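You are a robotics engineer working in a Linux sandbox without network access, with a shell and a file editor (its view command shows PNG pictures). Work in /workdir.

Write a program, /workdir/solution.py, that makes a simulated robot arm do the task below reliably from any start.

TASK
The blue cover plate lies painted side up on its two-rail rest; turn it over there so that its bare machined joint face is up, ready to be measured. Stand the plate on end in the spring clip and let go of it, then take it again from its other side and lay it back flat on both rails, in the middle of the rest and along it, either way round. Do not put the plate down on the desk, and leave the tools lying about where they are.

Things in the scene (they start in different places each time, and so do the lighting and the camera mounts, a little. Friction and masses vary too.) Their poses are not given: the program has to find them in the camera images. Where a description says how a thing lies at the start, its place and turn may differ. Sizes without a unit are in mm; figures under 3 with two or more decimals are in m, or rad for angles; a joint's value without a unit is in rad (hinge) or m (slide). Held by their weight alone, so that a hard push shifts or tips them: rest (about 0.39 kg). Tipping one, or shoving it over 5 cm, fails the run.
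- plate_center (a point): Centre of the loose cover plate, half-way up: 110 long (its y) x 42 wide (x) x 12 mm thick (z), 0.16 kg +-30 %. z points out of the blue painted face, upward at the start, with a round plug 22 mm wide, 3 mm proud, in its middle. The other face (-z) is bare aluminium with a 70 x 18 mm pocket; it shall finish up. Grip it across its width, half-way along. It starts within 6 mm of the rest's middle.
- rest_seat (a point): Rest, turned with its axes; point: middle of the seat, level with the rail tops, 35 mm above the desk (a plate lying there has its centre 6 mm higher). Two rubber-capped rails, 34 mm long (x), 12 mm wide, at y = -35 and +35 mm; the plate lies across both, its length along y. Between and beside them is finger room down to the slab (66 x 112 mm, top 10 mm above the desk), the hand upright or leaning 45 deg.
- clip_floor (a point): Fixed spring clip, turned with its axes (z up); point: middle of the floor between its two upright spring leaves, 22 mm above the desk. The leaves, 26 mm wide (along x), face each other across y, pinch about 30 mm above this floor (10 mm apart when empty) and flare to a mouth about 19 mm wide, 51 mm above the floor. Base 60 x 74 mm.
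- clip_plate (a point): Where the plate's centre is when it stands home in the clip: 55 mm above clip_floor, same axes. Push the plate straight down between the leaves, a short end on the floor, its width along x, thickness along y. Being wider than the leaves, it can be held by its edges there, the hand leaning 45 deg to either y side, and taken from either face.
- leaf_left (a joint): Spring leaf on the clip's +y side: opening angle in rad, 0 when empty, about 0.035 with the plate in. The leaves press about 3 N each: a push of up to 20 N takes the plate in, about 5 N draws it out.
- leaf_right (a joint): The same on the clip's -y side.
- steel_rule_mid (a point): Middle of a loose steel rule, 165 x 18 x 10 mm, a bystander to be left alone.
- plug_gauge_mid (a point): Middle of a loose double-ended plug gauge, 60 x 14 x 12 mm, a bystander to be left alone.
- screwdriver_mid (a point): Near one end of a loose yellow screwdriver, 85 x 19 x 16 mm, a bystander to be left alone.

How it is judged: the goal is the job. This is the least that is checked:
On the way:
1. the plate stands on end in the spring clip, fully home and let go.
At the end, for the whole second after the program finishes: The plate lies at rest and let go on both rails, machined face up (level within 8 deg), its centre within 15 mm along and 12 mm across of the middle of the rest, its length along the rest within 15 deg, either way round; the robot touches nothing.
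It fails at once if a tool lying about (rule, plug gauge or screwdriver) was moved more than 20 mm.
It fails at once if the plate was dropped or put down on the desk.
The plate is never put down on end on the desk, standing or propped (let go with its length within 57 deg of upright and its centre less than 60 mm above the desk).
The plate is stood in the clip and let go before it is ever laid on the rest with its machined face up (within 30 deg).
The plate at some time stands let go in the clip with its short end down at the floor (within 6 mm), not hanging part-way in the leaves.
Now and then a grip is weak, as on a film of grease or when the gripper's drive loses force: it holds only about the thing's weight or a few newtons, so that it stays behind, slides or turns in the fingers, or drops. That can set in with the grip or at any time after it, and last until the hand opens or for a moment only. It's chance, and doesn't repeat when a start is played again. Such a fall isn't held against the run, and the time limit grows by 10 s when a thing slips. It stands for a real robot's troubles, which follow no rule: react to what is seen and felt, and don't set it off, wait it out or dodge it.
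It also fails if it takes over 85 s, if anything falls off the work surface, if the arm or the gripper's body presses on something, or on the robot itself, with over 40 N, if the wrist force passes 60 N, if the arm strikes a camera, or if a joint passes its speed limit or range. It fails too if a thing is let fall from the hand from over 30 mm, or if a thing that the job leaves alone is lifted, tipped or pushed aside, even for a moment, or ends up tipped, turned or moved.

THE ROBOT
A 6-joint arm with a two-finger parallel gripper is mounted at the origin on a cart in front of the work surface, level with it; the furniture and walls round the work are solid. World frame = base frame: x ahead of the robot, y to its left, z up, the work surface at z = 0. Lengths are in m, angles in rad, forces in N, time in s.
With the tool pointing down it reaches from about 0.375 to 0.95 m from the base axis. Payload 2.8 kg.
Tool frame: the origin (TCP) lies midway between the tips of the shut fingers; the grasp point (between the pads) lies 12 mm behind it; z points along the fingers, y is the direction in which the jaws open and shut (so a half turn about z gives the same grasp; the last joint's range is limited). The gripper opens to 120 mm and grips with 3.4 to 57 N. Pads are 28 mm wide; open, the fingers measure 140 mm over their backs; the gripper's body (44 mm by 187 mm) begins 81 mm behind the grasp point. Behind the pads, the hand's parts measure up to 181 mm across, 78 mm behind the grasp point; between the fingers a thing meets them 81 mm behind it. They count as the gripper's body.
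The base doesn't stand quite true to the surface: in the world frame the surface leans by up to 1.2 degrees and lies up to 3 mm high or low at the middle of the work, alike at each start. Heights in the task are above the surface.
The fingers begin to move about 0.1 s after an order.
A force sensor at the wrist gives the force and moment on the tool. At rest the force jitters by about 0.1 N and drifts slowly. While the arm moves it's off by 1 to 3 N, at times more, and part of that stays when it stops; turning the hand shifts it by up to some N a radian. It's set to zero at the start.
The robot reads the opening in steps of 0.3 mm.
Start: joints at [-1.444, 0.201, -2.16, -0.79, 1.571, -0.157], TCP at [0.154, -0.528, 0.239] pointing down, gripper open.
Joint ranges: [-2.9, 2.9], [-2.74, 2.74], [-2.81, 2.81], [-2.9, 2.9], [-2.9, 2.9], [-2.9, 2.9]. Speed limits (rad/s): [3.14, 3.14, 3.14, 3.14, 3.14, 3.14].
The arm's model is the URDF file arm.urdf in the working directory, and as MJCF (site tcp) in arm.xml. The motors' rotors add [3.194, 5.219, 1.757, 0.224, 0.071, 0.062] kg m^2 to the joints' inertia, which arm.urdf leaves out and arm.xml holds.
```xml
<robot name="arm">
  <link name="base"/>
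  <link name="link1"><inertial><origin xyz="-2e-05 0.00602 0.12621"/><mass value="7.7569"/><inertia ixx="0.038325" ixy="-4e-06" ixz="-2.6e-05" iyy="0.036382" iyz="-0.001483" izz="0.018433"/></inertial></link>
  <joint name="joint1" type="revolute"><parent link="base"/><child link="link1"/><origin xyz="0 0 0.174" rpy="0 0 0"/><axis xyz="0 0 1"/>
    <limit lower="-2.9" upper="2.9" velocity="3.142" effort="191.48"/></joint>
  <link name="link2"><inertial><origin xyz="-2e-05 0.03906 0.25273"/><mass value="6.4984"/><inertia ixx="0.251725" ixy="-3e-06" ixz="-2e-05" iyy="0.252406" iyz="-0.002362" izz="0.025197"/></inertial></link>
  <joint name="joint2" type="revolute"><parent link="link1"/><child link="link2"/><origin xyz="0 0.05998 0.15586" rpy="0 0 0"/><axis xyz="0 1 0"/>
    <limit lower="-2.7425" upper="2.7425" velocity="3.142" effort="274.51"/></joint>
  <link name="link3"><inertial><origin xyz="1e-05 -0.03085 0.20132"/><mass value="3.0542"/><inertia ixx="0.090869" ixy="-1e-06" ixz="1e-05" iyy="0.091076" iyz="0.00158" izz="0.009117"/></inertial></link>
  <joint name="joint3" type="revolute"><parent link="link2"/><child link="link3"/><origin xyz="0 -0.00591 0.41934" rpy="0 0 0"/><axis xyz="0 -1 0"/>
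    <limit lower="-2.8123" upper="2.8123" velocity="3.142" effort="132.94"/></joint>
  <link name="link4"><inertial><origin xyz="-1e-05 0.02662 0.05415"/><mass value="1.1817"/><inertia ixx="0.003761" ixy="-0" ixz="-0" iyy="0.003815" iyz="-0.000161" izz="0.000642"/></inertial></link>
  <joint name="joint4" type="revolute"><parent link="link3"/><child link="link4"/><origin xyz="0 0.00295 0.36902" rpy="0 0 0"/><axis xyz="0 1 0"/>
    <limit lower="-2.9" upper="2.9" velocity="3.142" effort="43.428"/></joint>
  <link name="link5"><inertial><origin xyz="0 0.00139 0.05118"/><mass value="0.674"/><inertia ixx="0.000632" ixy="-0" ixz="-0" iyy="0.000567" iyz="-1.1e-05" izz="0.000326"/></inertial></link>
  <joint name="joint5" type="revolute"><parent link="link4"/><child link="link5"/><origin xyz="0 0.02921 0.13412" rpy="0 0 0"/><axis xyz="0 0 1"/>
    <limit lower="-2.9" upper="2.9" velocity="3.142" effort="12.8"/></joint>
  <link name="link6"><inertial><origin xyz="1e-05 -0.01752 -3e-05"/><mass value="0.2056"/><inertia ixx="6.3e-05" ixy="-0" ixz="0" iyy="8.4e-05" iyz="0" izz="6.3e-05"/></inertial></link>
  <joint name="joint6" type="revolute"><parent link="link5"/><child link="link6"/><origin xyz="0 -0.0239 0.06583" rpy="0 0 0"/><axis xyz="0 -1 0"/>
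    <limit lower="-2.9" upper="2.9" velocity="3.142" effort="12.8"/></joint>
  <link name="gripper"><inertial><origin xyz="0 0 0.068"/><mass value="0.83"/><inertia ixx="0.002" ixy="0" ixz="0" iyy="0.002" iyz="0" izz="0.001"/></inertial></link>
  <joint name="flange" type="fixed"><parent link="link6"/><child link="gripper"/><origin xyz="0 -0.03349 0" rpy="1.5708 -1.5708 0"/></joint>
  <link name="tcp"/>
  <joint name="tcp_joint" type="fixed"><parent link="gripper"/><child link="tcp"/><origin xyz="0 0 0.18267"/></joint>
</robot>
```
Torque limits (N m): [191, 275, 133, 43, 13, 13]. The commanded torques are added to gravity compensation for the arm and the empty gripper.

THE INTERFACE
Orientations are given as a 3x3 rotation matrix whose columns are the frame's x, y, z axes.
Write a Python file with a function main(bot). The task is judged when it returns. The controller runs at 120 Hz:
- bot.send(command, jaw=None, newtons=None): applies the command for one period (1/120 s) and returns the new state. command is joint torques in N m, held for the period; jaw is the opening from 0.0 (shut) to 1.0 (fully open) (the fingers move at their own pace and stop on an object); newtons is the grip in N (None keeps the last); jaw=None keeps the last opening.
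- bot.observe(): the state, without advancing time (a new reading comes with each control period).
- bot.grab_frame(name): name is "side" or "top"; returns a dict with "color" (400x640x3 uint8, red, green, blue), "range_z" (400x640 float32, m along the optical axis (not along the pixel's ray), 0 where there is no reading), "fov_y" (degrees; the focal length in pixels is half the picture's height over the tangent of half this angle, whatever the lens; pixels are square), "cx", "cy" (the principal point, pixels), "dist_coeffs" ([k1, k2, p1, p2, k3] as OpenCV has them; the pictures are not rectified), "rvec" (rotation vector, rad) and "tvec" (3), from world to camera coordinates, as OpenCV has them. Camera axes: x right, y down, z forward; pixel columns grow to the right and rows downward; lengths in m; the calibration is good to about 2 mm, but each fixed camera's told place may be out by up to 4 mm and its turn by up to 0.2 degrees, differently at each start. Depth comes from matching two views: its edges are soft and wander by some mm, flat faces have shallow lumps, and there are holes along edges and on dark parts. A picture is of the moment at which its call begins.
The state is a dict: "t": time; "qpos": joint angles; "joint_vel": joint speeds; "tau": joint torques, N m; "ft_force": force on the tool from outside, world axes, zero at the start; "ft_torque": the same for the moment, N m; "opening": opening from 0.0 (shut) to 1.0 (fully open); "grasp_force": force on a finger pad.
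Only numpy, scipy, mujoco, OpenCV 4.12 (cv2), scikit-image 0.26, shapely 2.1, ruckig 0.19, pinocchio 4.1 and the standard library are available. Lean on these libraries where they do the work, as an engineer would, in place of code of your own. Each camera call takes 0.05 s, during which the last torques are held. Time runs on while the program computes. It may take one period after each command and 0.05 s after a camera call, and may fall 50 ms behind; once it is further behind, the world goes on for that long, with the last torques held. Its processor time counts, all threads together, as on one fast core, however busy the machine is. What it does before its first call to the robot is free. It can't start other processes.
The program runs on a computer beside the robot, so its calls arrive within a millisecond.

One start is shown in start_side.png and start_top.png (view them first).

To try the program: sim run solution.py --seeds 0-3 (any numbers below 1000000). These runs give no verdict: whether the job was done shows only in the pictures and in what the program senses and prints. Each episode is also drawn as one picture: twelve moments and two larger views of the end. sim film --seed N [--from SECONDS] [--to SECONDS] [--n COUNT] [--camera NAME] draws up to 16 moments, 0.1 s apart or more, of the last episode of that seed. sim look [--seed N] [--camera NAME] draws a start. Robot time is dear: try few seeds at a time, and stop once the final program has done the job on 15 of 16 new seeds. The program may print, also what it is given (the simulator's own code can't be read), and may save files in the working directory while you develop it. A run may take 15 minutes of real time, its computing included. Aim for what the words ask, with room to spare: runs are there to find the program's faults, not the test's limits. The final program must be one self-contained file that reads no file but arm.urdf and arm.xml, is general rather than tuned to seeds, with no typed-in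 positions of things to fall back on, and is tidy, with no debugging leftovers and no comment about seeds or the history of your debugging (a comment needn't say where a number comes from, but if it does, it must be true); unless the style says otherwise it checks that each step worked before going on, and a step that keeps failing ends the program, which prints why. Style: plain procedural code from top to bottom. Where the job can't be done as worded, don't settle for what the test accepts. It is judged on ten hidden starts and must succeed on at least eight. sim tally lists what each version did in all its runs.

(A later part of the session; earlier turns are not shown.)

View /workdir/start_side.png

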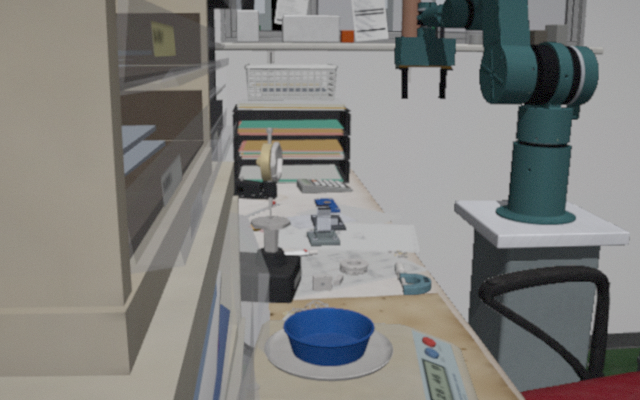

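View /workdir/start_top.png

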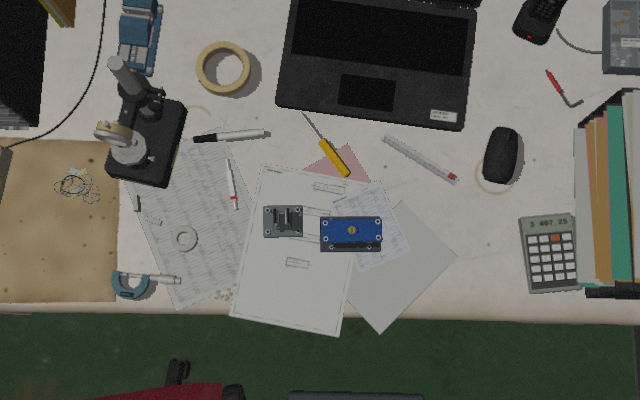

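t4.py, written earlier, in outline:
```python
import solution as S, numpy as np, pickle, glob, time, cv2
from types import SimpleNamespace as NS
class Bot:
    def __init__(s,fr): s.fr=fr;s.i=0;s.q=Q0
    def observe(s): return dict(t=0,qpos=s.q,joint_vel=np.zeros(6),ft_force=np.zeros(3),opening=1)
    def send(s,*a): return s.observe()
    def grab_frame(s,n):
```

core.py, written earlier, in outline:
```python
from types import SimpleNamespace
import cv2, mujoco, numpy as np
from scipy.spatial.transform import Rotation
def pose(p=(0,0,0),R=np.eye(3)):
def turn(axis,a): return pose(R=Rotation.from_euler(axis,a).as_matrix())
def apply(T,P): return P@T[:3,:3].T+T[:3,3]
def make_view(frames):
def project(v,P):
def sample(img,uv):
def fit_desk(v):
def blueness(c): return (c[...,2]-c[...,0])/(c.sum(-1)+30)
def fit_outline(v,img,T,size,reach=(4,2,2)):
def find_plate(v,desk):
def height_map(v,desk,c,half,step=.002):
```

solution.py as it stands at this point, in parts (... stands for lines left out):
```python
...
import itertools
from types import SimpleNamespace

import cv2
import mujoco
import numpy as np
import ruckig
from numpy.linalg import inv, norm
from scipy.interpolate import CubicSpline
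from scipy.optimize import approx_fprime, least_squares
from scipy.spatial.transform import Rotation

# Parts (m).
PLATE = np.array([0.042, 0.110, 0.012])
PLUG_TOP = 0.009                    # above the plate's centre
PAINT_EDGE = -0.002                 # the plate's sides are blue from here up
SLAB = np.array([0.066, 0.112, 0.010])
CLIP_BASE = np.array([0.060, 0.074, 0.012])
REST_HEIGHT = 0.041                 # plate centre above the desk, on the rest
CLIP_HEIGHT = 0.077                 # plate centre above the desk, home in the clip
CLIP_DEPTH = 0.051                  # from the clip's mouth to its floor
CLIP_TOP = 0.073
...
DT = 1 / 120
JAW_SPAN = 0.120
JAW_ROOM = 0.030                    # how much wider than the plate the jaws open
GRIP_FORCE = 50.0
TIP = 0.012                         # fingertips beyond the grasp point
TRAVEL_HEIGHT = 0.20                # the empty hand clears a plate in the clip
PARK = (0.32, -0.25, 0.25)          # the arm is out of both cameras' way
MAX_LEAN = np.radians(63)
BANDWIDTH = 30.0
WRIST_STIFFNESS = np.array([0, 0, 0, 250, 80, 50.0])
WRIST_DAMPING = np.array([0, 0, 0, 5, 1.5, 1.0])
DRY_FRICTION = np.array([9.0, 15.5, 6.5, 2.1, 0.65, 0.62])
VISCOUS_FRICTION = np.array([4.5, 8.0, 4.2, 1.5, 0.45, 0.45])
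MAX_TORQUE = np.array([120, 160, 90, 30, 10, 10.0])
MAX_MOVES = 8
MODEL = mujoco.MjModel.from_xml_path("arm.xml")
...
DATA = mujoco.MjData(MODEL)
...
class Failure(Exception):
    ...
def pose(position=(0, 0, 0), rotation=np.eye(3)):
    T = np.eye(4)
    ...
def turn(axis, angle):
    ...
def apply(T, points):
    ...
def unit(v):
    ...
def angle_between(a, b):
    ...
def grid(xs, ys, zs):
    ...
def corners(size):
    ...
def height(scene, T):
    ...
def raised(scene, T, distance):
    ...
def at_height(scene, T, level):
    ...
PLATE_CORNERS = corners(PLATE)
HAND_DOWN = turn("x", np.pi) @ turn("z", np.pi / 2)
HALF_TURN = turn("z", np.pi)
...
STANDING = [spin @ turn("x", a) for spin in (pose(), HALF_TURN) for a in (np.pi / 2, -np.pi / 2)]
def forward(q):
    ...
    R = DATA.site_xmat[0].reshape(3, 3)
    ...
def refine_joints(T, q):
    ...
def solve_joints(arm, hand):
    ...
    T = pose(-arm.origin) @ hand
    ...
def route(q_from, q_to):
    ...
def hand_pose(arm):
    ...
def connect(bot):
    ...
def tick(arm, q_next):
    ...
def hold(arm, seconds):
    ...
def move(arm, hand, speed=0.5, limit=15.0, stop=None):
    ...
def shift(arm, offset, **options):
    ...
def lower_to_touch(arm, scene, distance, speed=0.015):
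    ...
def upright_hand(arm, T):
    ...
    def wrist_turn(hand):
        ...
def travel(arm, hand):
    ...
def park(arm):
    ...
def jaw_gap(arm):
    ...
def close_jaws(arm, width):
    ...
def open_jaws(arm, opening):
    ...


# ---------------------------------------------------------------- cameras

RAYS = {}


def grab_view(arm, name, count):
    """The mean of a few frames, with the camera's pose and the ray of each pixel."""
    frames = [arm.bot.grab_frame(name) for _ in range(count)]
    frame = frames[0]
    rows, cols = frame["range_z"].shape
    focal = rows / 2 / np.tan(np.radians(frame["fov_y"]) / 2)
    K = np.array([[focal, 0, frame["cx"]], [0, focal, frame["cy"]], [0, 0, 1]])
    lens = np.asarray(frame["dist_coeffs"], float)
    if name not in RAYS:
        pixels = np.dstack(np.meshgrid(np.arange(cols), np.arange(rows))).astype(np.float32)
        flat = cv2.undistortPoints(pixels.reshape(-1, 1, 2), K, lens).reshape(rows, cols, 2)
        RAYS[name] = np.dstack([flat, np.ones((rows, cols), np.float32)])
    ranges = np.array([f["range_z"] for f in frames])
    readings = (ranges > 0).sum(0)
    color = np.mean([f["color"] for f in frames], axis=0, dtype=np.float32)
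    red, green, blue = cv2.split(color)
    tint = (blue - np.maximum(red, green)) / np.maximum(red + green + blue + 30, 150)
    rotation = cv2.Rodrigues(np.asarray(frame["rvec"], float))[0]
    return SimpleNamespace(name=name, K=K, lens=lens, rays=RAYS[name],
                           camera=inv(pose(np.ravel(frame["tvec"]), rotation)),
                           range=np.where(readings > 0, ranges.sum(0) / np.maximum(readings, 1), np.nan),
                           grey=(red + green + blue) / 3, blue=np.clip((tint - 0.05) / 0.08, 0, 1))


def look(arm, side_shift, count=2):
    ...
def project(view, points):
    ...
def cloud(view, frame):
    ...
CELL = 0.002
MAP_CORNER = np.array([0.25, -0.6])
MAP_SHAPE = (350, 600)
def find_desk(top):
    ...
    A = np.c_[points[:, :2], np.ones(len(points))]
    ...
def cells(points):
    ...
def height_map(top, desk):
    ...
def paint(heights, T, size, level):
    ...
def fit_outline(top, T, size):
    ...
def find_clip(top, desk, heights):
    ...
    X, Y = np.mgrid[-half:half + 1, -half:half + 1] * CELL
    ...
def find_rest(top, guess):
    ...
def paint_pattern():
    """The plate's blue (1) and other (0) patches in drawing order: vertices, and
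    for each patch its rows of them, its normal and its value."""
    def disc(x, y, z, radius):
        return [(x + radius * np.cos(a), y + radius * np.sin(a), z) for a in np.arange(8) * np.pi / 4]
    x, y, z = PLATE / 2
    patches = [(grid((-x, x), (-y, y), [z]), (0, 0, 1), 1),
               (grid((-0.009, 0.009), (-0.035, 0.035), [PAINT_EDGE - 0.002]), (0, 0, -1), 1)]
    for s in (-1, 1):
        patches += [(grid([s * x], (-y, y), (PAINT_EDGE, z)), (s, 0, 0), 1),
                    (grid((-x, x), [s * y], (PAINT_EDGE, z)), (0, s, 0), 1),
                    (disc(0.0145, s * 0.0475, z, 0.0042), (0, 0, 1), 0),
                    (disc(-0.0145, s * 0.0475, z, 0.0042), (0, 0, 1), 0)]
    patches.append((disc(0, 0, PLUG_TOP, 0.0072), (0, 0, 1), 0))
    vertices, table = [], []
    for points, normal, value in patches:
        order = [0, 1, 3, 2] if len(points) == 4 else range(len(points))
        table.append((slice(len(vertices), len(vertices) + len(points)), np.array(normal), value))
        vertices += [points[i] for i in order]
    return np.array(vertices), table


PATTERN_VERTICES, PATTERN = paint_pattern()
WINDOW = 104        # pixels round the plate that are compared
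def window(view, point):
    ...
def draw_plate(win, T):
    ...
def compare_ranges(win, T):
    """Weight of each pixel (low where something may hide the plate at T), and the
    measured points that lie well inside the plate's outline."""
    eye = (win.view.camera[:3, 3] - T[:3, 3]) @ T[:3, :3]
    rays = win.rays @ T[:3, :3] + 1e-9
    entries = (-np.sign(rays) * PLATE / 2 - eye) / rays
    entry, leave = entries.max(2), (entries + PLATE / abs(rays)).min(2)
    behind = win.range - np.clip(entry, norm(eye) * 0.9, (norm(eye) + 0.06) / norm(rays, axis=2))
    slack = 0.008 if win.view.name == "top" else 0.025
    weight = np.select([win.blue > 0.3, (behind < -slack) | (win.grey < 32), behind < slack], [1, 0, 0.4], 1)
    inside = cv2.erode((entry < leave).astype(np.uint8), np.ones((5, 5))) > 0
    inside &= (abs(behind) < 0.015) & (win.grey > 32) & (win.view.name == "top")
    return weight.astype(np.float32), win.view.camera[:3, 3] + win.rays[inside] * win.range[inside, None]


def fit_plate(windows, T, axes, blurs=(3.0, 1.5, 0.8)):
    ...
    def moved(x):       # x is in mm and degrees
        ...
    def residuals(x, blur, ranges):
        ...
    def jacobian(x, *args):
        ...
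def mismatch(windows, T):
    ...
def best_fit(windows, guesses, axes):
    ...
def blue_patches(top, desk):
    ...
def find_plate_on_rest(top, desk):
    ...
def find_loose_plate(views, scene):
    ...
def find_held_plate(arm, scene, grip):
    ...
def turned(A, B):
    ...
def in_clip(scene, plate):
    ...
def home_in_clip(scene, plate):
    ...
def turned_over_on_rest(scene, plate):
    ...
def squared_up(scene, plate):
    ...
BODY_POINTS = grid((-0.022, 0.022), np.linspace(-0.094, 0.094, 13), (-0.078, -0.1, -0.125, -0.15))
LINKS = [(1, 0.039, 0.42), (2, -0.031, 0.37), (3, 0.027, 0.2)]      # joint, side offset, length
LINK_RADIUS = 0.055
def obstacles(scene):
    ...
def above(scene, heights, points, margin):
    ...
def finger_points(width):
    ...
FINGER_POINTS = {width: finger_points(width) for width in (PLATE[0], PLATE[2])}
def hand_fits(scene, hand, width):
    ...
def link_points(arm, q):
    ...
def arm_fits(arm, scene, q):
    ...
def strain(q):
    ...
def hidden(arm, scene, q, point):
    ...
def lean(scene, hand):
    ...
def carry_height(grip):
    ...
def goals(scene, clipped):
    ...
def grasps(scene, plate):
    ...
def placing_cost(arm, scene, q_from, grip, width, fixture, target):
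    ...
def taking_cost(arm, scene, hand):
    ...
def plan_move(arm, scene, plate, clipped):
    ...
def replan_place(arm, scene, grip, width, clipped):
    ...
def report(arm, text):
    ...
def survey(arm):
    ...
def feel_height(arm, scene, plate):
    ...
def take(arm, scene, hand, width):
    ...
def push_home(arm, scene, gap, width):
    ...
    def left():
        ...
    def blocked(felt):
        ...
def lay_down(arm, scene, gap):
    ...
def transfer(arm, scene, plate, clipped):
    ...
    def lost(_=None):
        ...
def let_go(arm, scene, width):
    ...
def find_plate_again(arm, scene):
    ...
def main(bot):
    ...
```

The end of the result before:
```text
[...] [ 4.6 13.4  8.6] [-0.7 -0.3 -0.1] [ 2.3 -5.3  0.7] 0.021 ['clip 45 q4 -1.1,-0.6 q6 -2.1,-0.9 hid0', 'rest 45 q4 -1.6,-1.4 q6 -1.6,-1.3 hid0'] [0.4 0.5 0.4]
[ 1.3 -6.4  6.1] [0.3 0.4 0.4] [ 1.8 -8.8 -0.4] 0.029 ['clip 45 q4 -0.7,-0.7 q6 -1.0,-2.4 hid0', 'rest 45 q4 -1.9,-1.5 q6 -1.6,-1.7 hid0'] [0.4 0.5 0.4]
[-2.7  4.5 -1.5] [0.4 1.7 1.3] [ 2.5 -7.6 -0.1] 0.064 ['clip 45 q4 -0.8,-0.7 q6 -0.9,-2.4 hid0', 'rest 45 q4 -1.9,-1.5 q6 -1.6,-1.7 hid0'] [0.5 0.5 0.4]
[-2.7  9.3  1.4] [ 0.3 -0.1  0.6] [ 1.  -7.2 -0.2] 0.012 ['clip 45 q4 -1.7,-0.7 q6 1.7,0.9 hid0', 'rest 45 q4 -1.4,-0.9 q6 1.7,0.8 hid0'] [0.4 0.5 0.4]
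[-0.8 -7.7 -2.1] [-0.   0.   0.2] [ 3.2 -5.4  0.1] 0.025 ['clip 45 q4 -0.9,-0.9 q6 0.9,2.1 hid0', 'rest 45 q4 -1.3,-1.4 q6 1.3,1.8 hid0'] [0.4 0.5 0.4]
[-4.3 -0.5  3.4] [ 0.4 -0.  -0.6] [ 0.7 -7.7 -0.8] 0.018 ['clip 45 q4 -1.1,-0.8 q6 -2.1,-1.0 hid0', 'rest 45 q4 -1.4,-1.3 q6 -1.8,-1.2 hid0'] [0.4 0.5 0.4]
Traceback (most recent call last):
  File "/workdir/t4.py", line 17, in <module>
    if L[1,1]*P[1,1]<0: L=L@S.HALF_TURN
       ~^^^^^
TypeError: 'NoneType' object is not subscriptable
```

```bash
cd /workdir; cat > t5.py <<'E'
from t4 import *
def show(ws,T,cols=None):
    r=[]
    for i,w in enumerate(ws):
        d=S.draw_plate(w,T);wt=S.compare_ranges(w,T)[0]
        r+=[np.dstack([w.grey]*3),np.dstack([w.blue*255,w.blue*255,d*255]),np.dstack([wt*255]*3)]
    return cv2.resize(np.hstack([x[12:-12,12:-12] for x in r]).astype(np.uint8),None,fx=3.5,fy=3.5,interpolation=0)
if __name__=='__main__':
  fns=sorted(glob.glob('data/c*.pkl'));ims=[]
  for i in(0,3,9,11,16,20):
    arm=S.connect(Bot(pickle.load(open(fns[i],'rb'))));sc,P=S.survey(arm);vs=S.look(arm,sc.side_shift)
    ws=[S.window(v,P[:3,3]) for v in vs];ims.append(show(ws,P));print(sc.side_shift*1e3,[ (w.blue.sum().round(),S.draw_plate(w,P).sum().round()) for w in ws],err(S.fit_plate(ws[:1],P,np.eye(3)),P),[len(p) for p in S.blue_patches(vs[0],sc.desk)])
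  cv2.imwrite('a.png',np.vstack(ims))
E
OMP_NUM_THREADS=1 python t5.py
```

View /workdir/a.png

```text
[-3.6 -5.5  2.4] [(np.float32(1248.0), np.float32(1376.0)), (np.float32(208.0), np.float32(317.0))] (array([ 0. ,  0. , -0.2]), array([ 1.3, -3.2,  0. ])) [1226]
[ 2.1 -2.5  6.6] [(np.float32(1290.0), np.float32(1376.0)), (np.float32(237.0), np.float32(326.0))] (array([ 0. ,  0. , -0.4]), array([ 0.3, -3.5, -0.1])) [1259]
[-2.3 -0.3  4.4] [(np.float32(1155.0), np.float32(1299.0)), (np.float32(40.0), np.float32(312.0))] (array([-0.2,  0.1, -1.1]), array([ 0.5, -2. ,  0.1])) [1138]
[ 2.3 14.2 -0.9] [(np.float32(1265.0), np.float32(1359.0)), (np.float32(135.0), np.float32(396.0))] (array([-0.1,  0.3, -0.3]), array([ 1.8, -3.5, -0. ])) [1240]
[-2.7  4.5 -1.5] [(np.float32(1082.0), np.float32(1397.0)), (np.float32(301.0), np.float32(434.0))] (array([ 0.6,  0.7, -1.9]), array([-0.3, -5.4,  0.9])) [1119]
[ -8.4 -14.9  -5.9] [(np.float32(717.0), np.float32(1355.0)), (np.float32(207.0), np.float32(301.0))] (array([ 0.5, -0.4,  3.6]), array([ 9.5, -1.7, -1. ])) [153]
```

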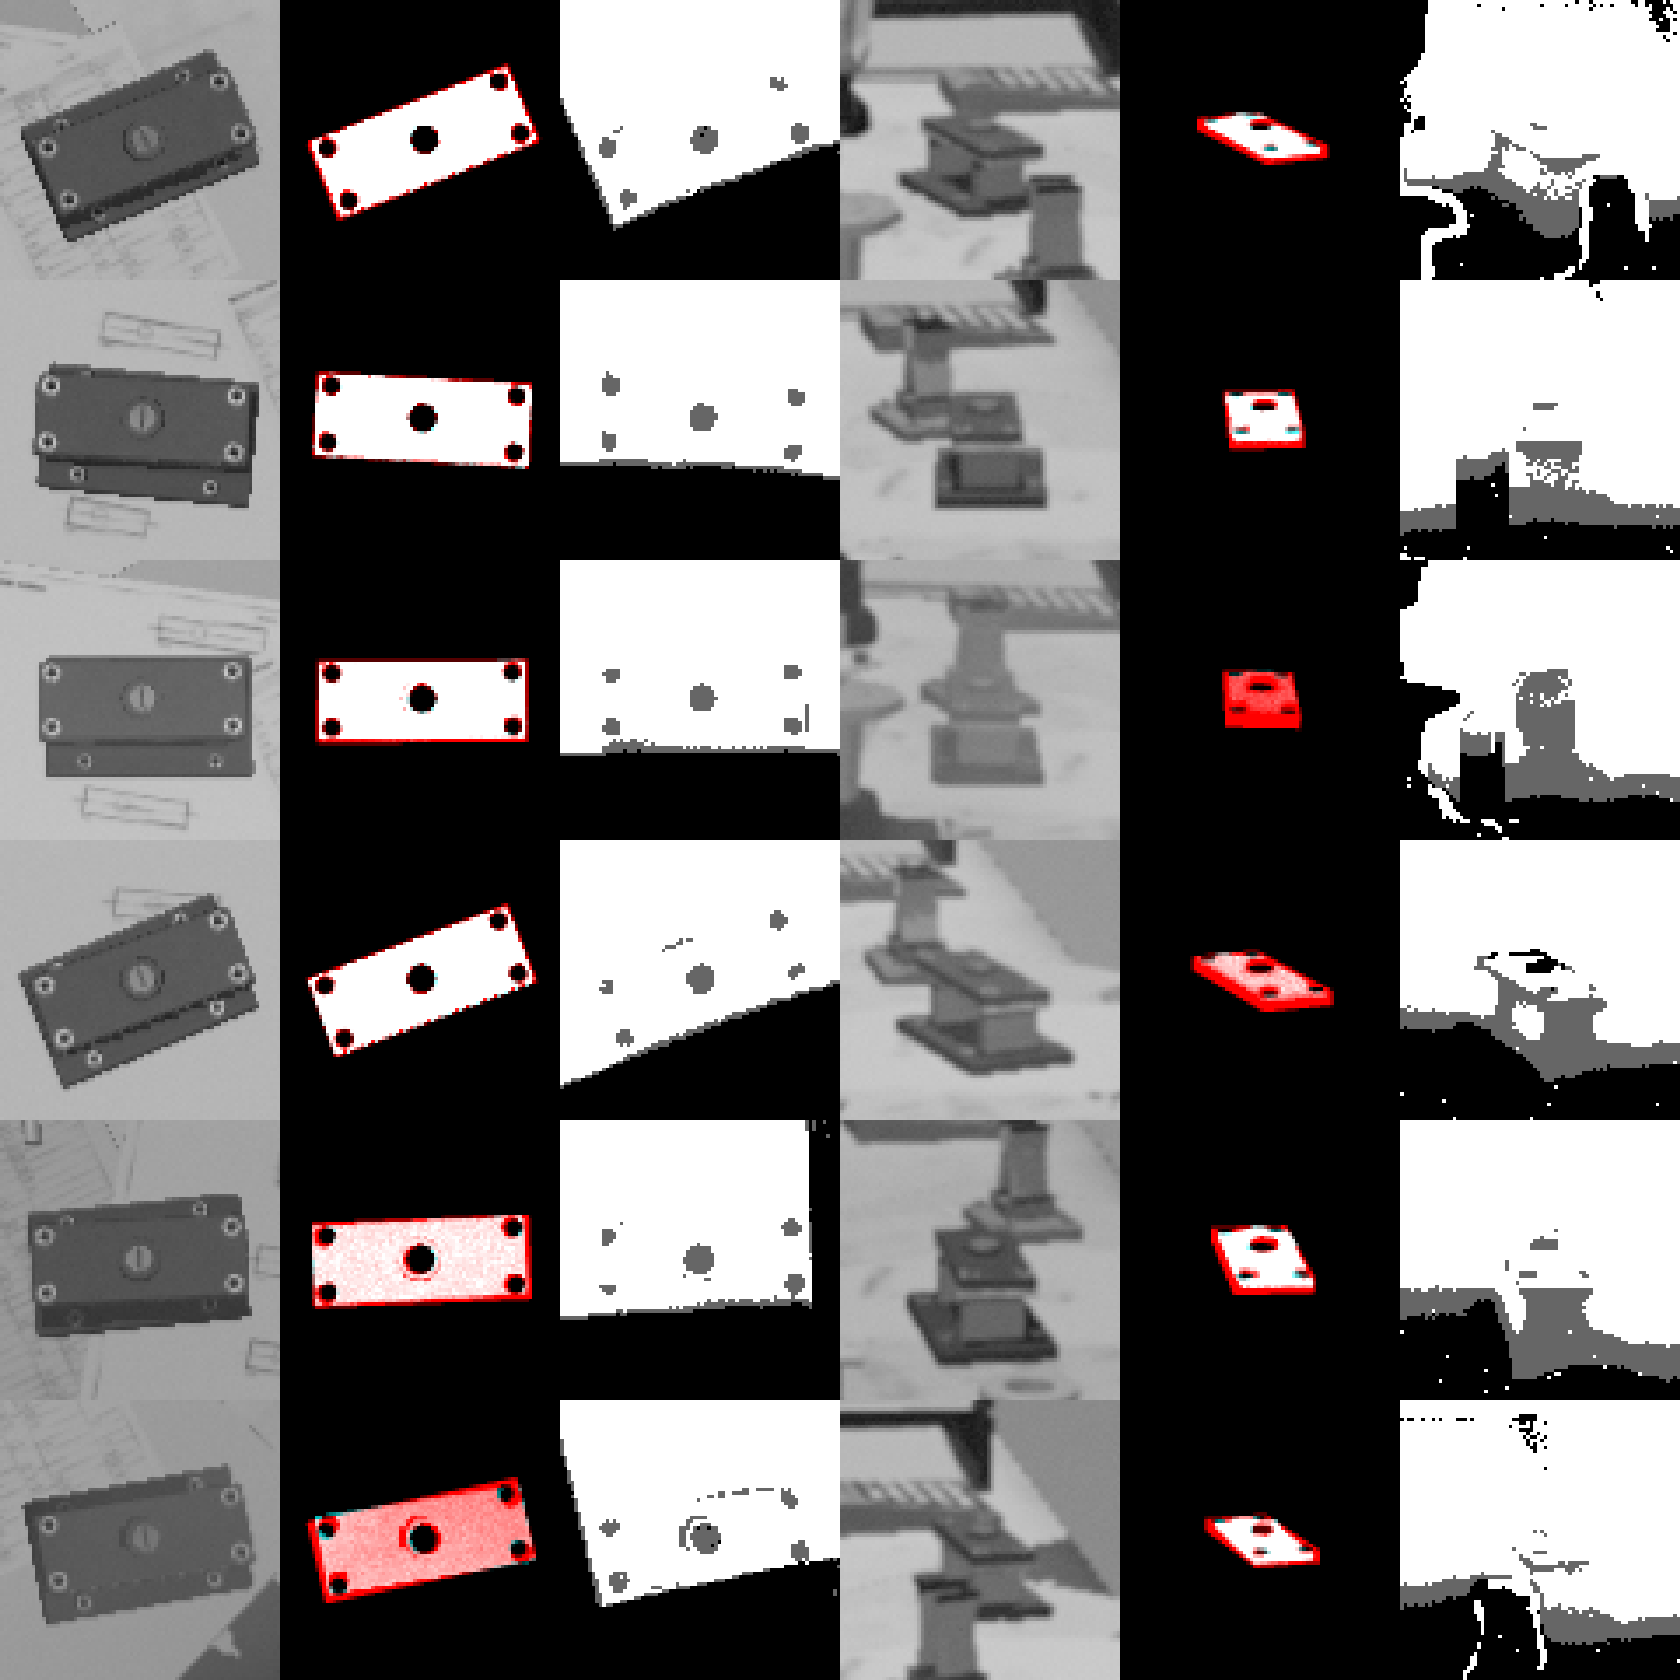

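```bash
cd /workdir; cat > t6.py <<'E'
from t4 import *
import core as C
for fn in sorted(glob.glob('data/c*.pkl')):
    fr=pickle.load(open(fn,'rb'));v=C.make_view(fr[:3]);d=C.fit_desk(v);P,_=C.find_plate(v,d);o=[]
    for f in (fr[0],fr[3]):
        c=f['color'].astype(np.float32);wb=np.median(c[120:300:3,220:420:3].reshape(-1,3),0);vv=C.make_view([f]);u=C.project(vv,P[:3,3]).astype(int)
        c2=c*wb.mean()/wb
        r=[]
        for cc in(c,c2):
          t=(cc[...,2]-cc[...,:2].max(-1))/np.maximum(cc.sum(-1)+30,150);t=cv2.blur(t,(3,3))
          w=t[u[1]-15:u[1]+15,u[0]-15:u[0]+15];pk=np.percentile(w,92)
          t=t[130:300,200:440].copy() if f is fr[0] else t[100:280,270:400].copy()
          if f is fr[0]: t[max(0,u[1]-130-30):u[1]-130+30,max(0,u[0]-200-42):u[0]-200+42]=0
          else: t[u[1]-100-14:u[1]-100+14,max(0,u[0]-270-24):u[0]-270+24]=0
          r.append(f"pk {pk:.3f} bg {np.percentile(t,99.9):.3f}")
        o.append(f"{wb} {r}")
    print(*o)
E
python t6.py
```

```text
[182. 175. 162.] ['pk 0.180 bg 0.010', 'pk 0.211 bg 0.035'] [155. 150. 144.] ['pk 0.156 bg 0.014', 'pk 0.172 bg 0.027']
[183. 180. 173.] ['pk 0.197 bg 0.006', 'pk 0.213 bg 0.018'] [163.  159.  154.5] ['pk 0.185 bg 0.029', 'pk 0.197 bg 0.038']
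[178. 175. 173.] ['pk 0.209 bg 0.015', 'pk 0.214 bg 0.019'] [137. 135. 123.] ['pk 0.168 bg 0.016', 'pk 0.203 bg 0.045']
[178. 175. 169.] ['pk 0.196 bg 0.008', 'pk 0.210 bg 0.019'] [145. 144. 143.] ['pk 0.173 bg 0.018', 'pk 0.176 bg 0.020']
[175.  177.5 179. ] ['pk 0.194 bg 0.015', 'pk 0.190 bg 0.011'] [135. 134. 130.] ['pk 0.132 bg 0.010', 'pk 0.143 bg 0.020']
[159. 158. 159.] ['pk 0.159 bg 0.020', 'pk 0.157 bg 0.018'] [145. 143. 146.] ['pk 0.191 bg 0.036', 'pk 0.184 bg 0.032']
[171. 173. 176.] ['pk 0.208 bg 0.018', 'pk 0.201 bg 0.012'] [152. 147. 136.] ['pk 0.153 bg 0.010', 'pk 0.183 bg 0.040']
[158. 157. 157.] ['pk 0.203 bg 0.012', 'pk 0.204 bg 0.012'] [135. 135. 132.] ['pk 0.115 bg 0.012', 'pk 0.123 bg 0.018']
[174. 171. 168.] ['pk 0.200 bg 0.014', 'pk 0.208 bg 0.019'] [152.  150.  147.5] ['pk 0.115 bg 0.013', 'pk 0.121 bg 0.020']
[190. 184. 177.] ['pk 0.153 bg 0.010', 'pk 0.169 bg 0.023'] [157. 152. 146.] ['pk 0.067 bg 0.000', 'pk 0.082 bg 0.012']
[179. 179. 178.] ['pk 0.204 bg 0.019', 'pk 0.206 bg 0.021'] [146. 146. 140.] ['pk 0.126 bg 0.016', 'pk 0.141 bg 0.029']
[176. 179. 184.] ['pk 0.184 bg 0.021', 'pk 0.173 bg 0.012'] [158. 151. 141.] ['pk 0.105 bg 0.000', 'pk 0.130 bg 0.022']
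[180. 179. 178.] ['pk 0.196 bg 0.019', 'pk 0.199 bg 0.021'] [137.5 144.  133. ] ['pk 0.153 bg 0.022', 'pk 0.181 bg 0.041']
[186. 180. 173.] ['pk 0.190 bg 0.008', 'pk 0.206 bg 0.023'] [134. 130. 127.] ['pk 0.164 bg 0.009', 'pk 0.173 bg 0.020']
[177. 177. 173.] ['pk 0.159 bg 0.008', 'pk 0.167 bg 0.015'] [136. 137. 134.] ['pk 0.168 bg 0.027', 'pk 0.176 bg 0.033']
[179. 179. 179.] ['pk 0.156 bg 0.009', 'pk 0.156 bg 0.009'] [132. 132. 127.] ['pk 0.176 bg 0.013', 'pk 0.191 bg 0.024']
[160. 158. 148.] ['pk 0.126 bg 0.002', 'pk 0.149 bg 0.024'] [155. 146. 138.] ['pk 0.160 bg 0.004', 'pk 0.183 bg 0.027']
[179. 181. 181.] ['pk 0.214 bg 0.013', 'pk 0.213 bg 0.013'] [139. 137. 125.] ['pk 0.171 bg 0.012', 'pk 0.206 bg 0.040']
[175. 171. 164.] ['pk 0.191 bg 0.010', 'pk 0.207 bg 0.023'] [143. 140. 133.] ['pk 0.161 bg 0.017', 'pk 0.181 bg 0.034']
[171. 168. 164.] ['pk 0.184 bg 0.012', 'pk 0.194 bg 0.020'] [140. 138. 135.] ['pk 0.158 bg 0.013', 'pk 0.166 bg 0.019']
[163. 161. 156.] ['pk 0.105 bg 0.019', 'pk 0.116 bg 0.029'] [142. 141. 139.] ['pk 0.162 bg 0.023', 'pk 0.167 bg 0.027']
[170. 170. 172.] ['pk 0.164 bg 0.019', 'pk 0.160 bg 0.016'] [145.  145.5 144. ] ['pk 0.161 bg 0.026', 'pk 0.165 bg 0.028']
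[180. 180. 183.] ['pk 0.196 bg 0.016', 'pk 0.190 bg 0.011'] [140. 137. 133.] ['pk 0.105 bg 0.003', 'pk 0.116 bg 0.014']
[164. 157. 148.] ['pk 0.178 bg 0.008', 'pk 0.201 bg 0.029'] [155. 149. 140.] ['pk 0.163 bg 0.009', 'pk 0.187 bg 0.034']
[163. 162. 163.] ['pk 0.191 bg 0.018', 'pk 0.189 bg 0.017'] [134. 136. 132.] ['pk 0.169 bg 0.024', 'pk 0.180 bg 0.032']
[186. 182. 177.] ['pk 0.125 bg 0.012', 'pk 0.136 bg 0.021'] [137. 129. 126.] ['pk 0.124 bg 0.011', 'pk 0.134 bg 0.019']
[173. 173. 173.] ['pk 0.177 bg 0.014', 'pk 0.177 bg 0.014'] [135. 136. 135.] ['pk 0.179 bg 0.025', 'pk 0.181 bg 0.027']
[170. 170. 167.] ['pk 0.198 bg 0.014', 'pk 0.204 bg 0.019'] [141. 140. 138.] ['pk 0.167 bg 0.020', 'pk 0.172 bg 0.025']
[179. 176. 176.] ['pk 0.208 bg 0.019', 'pk 0.208 bg 0.019'] [145. 146. 148.] ['pk 0.186 bg 0.023', 'pk 0.180 bg 0.019']
[165. 166. 168.] ['pk 0.170 bg 0.018', 'pk 0.166 bg 0.014'] [147. 147. 148.] ['pk 0.176 bg 0.020', 'pk 0.174 bg 0.018']
[178. 173. 165.] ['pk 0.195 bg 0.008', 'pk 0.213 bg 0.023'] [151. 147. 138.] ['pk 0.121 bg 0.009', 'pk 0.144 bg 0.030']
[176. 181. 179.] ['pk 0.195 bg 0.013', 'pk 0.198 bg 0.017'] [142. 141. 138.] ['pk 0.139 bg 0.020', 'pk 0.148 bg 0.027']
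```

```bash
cd /workdir; python - <<'E'
s=open('solution.py').read()
s=s.replace('''    red, green, blue = cv2.split(color)
    tint = (blue - np.maximum(red, green)) / np.maximum(red + green + blue + 30, 150)
''','')
s=s.replace("grey=(red + green + blue) / 3, blue=np.clip((tint - 0.05) / 0.08, 0, 1))","grey=color.mean(2), blue=blue_share(color))")
s=s.replace('''def grab_view(''','''def blue_share(color):
    """How much of each pixel is the plate's blue, judged against the bluest nearby
    pixel because glare washes the paint out."""
    white = np.median(color[120:300:3, 220:420:3].reshape(-1, 3), axis=0)
    red, green, blue = cv2.split(color * (white.mean() / white))
    tint = (blue - np.maximum(red, green)) / np.maximum(red + green + blue + 30, 170)
    peak = cv2.dilate(cv2.blur(tint, (3, 3)), np.ones((5, 5)))
    return np.clip((tint / np.maximum(peak, 0.06) - 0.15) / 0.5, 0, 1) * (peak > 0.06)


def grab_view(''')
s=s.replace('''    behind = win.range - np.clip(entry, norm(eye) * 0.9, (norm(eye) + 0.06) / norm(rays, axis=2))
''','''    nearest = distance_transform_edt(entry >= leave, return_distances=False, return_indices=True)
    behind = win.range - entry[tuple(nearest)]
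''')
s=s.replace("from scipy.optimize","from scipy.ndimage import distance_transform_edt\nfrom scipy.optimize")
s=s.replace("    x, y, z = PLATE / 2\n","    x, y, z = PLATE / 2 - 0.0004        # drawing includes the outline itself\n")
open('solution.py','w').write(s)
E
export OMP_NUM_THREADS=1; python t5.py; python t4.py | cut -c1-75
```

View /workdir/a.png

```text
[-3.1  1.4  2.5] [(np.float32(1369.0), np.float32(1330.0)), (np.float32(256.0), np.float32(301.0))] (array([ 0.1,  0.1, -0.2]), array([-0.7, -2.5, -0.2])) [1283]
[2.5 2.5 7. ] [(np.float32(1349.0), np.float32(1337.0)), (np.float32(271.0), np.float32(312.0))] (array([-0.1,  0.1, -0.3]), array([0.4, 2. , 0.1])) [1300]
[-0.7  4.7  1.7] [(np.float32(1252.0), np.float32(1265.0)), (np.float32(292.0), np.float32(297.0))] (array([-0. , -0.2, -0.6]), array([-0.6,  1.5, -0.1])) [1191]
[ -3.1 -15.4 -10.7] [(np.float32(1302.0), np.float32(1325.0)), (np.float32(332.0), np.float32(396.0))] (array([-0. ,  0. , -0.1]), array([ 0.3, -1.1,  0. ])) [1278]
[-1.6  2.2 -4.1] [(np.float32(1360.0), np.float32(1355.0)), (np.float32(365.0), np.float32(421.0))] (array([-0. , -0.1, -1.4]), array([0.2, 1.7, 0. ])) [1291]
[-5.6 -0.6 -2.8] [(np.float32(1316.0), np.float32(1317.0)), (np.float32(246.0), np.float32(273.0))] (array([-0. ,  0. , -0.2]), array([-0.8,  0.3, -0.2])) [1272]
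[-3.1  1.4  2.5] [-0.1  0.   0. ] [ 0.7 -0.5 -0.2] 0.011 ['clip 45 q4 -2.0,
[-1.4  3.5 12.3] [-0.   0.1  0.4] [ 1.1 -1.5 -0.2] 0.016 ['clip 45 q4 -1.0,
[-0.1 -2.   1.7] [-0.  -0.  -0.2] [-1.2 -0.2 -0.2] 0.01 ['clip 45 q4 -1.9,-
[2.5 2.5 7. ] [-0.1  0.1  0.3] [1.5 0.1 0.1] 0.005 ['clip 45 q4 -1.5,-1.9 q
[-7.1 -5.7 -3. ] [0.  0.1 0.1] [ 1.4 -0.3  0.1] 0.005 ['clip 45 q4 -0.8,-0.
[2.9 4.4 8.2] [-0.1  0.   0.2] [ 1.2 -1.6  0. ] 0.008 ['clip 45 q4 -1.0,-0.
[-1.5  1.9 -0.1] [-0.1 -0.  -0.3] [ 0.3  0.4 -0. ] 0.004 ['clip 45 q4 -0.8,
[ 0.1  1.6 -0.8] [-0.1  0.  -0.5] [-0.1  0.7  0. ] 0.006 ['clip 45 q4 -1.5,
[-14.7  -4.4  -0.9] [-0.   0.1 -0.5] [1.2 1.2 0.1] 0.009 ['clip 45 q4 -0.8,
[-0.7  4.7  1.7] [-0.1 -0.2 -0.3] [0.  1.5 0. ] 0.004 ['clip 45 q4 -1.3,-1.
[ -4.5 -12.1  10.7] [ 0.1  0.1 -0. ] [ 1.1 -2.6 -0.1] 0.009 ['clip 45 q4 -0
[ -3.1 -15.4 -10.7] [0.1 0.1 0.4] [ 2.  -5.8 -0. ] 0.005 ['clip 45 q4 -1.4,
[-3.4 -1.6  1.2] [-0.1 -0.  -0.4] [0.7 1.2 0. ] 0.008 ['clip 45 q4 -1.2,-0.
[-6.1 -0.9  1. ] [ 0.   0.1 -0.2] [ 0.7 -2.2 -0.2] 0.006 ['clip 45 q4 -0.6,
[ 2.2 -5.6  3.3] [-0.   0.   0.2] [ 1.5 -0.3 -0.1] 0.007 ['clip 45 q4 -1.1,
[ 1.2 -7.3  5.2] [-0.2 -0.1  0.3] [ 0.7 -1.3  0.1] 0.007 ['clip 45 q4 -0.7,
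[-1.6  2.2 -4.1] [-0.1 -0.  -0.6] [ 0.1 -1.  -0.4] 0.008 ['clip 45 q4 -0.8,
[-3.6 -0.5 -1.9] [ 0.  -0.2  0.1] [-0.7 -0.9 -0.1] 0.006 ['clip 45 q4 -1.7,
[-0.3 -1.8 -2.3] [-0.1  0.1 -0.4] [0.4 1.2 0. ] 0.009 ['clip 45 q4 -0.9,-0.
[-4.1 -4.7  1.4] [-0.2  0.1 -0.5] [ 0.2 -0.6 -0. ] 0.005 ['clip 45 q4 -1.1,
[-5.6 -0.6 -2.8] [ 0.   0.  -0.2] [ 0.3 -2.  -0.3] 0.008 ['clip 45 q4 -0.8,
[  3.6 -10.5   5. ] [ 0.1 -0.   0.2] [ 1.1 -1.4 -0.2] 0.009 ['clip 45 q4 -0
[-0.9 -0.7  1.6] [0.1 0.2 0.5] [ 1.9 -3.   0.1] 0.006 ['clip 45 q4 -0.8,-1.
[-0.6 -5.9 -0.5] [-0.   0.1 -0.2] [ 0.6 -0.1  0.2] 0.011 ['clip 45 q4 -0.6,
[-6.3 -3.7 -7.5] [ 0.1 -0.  -0.1] [-0.1 -3.  -0.4] 0.006 ['clip 45 q4 -1.9,
[-0.2 -3.  -2.8] [-0.   0.1 -0. ] [ 1.2 -2.  -0.1] 0.004 ['clip 45 q4 -1.4,
[-6.7 -8.5  0.4] [-0.1 -0.1 -0.3] [ 1.4 -3.3 -0.2] 0.008 ['clip 45 q4 -1.1,
[ 7.6 -1.5 -1.5] [ 0.  -0.1  0.1] [-0.8  0.5 -0.3] 0.007 ['clip 45 q4 -0.9,
[ -1.8 -12.8   0.1] [-0.3  0.3 -0.1] [ 0.3  0.7 -0.2] 0.008 ['clip 45 q4 -1
[ -9.5 -15.4  -9.5] [ 0.   0.1 -0.5] [ 2.  -2.8 -0.2] 0.006 ['clip 45 q4 -1
[ -5.7 -11.2   1.4] [ 0.   0.1 -0.2] [ 0.5 -0.6 -0.1] 0.008 ['clip 45 q4 -1
[  5.4 -11.7  -0.8] [ 0.   0.1 -0.2] [ 1.3 -4.8 -0.2] 0.009 ['clip 45 q4 -0
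```

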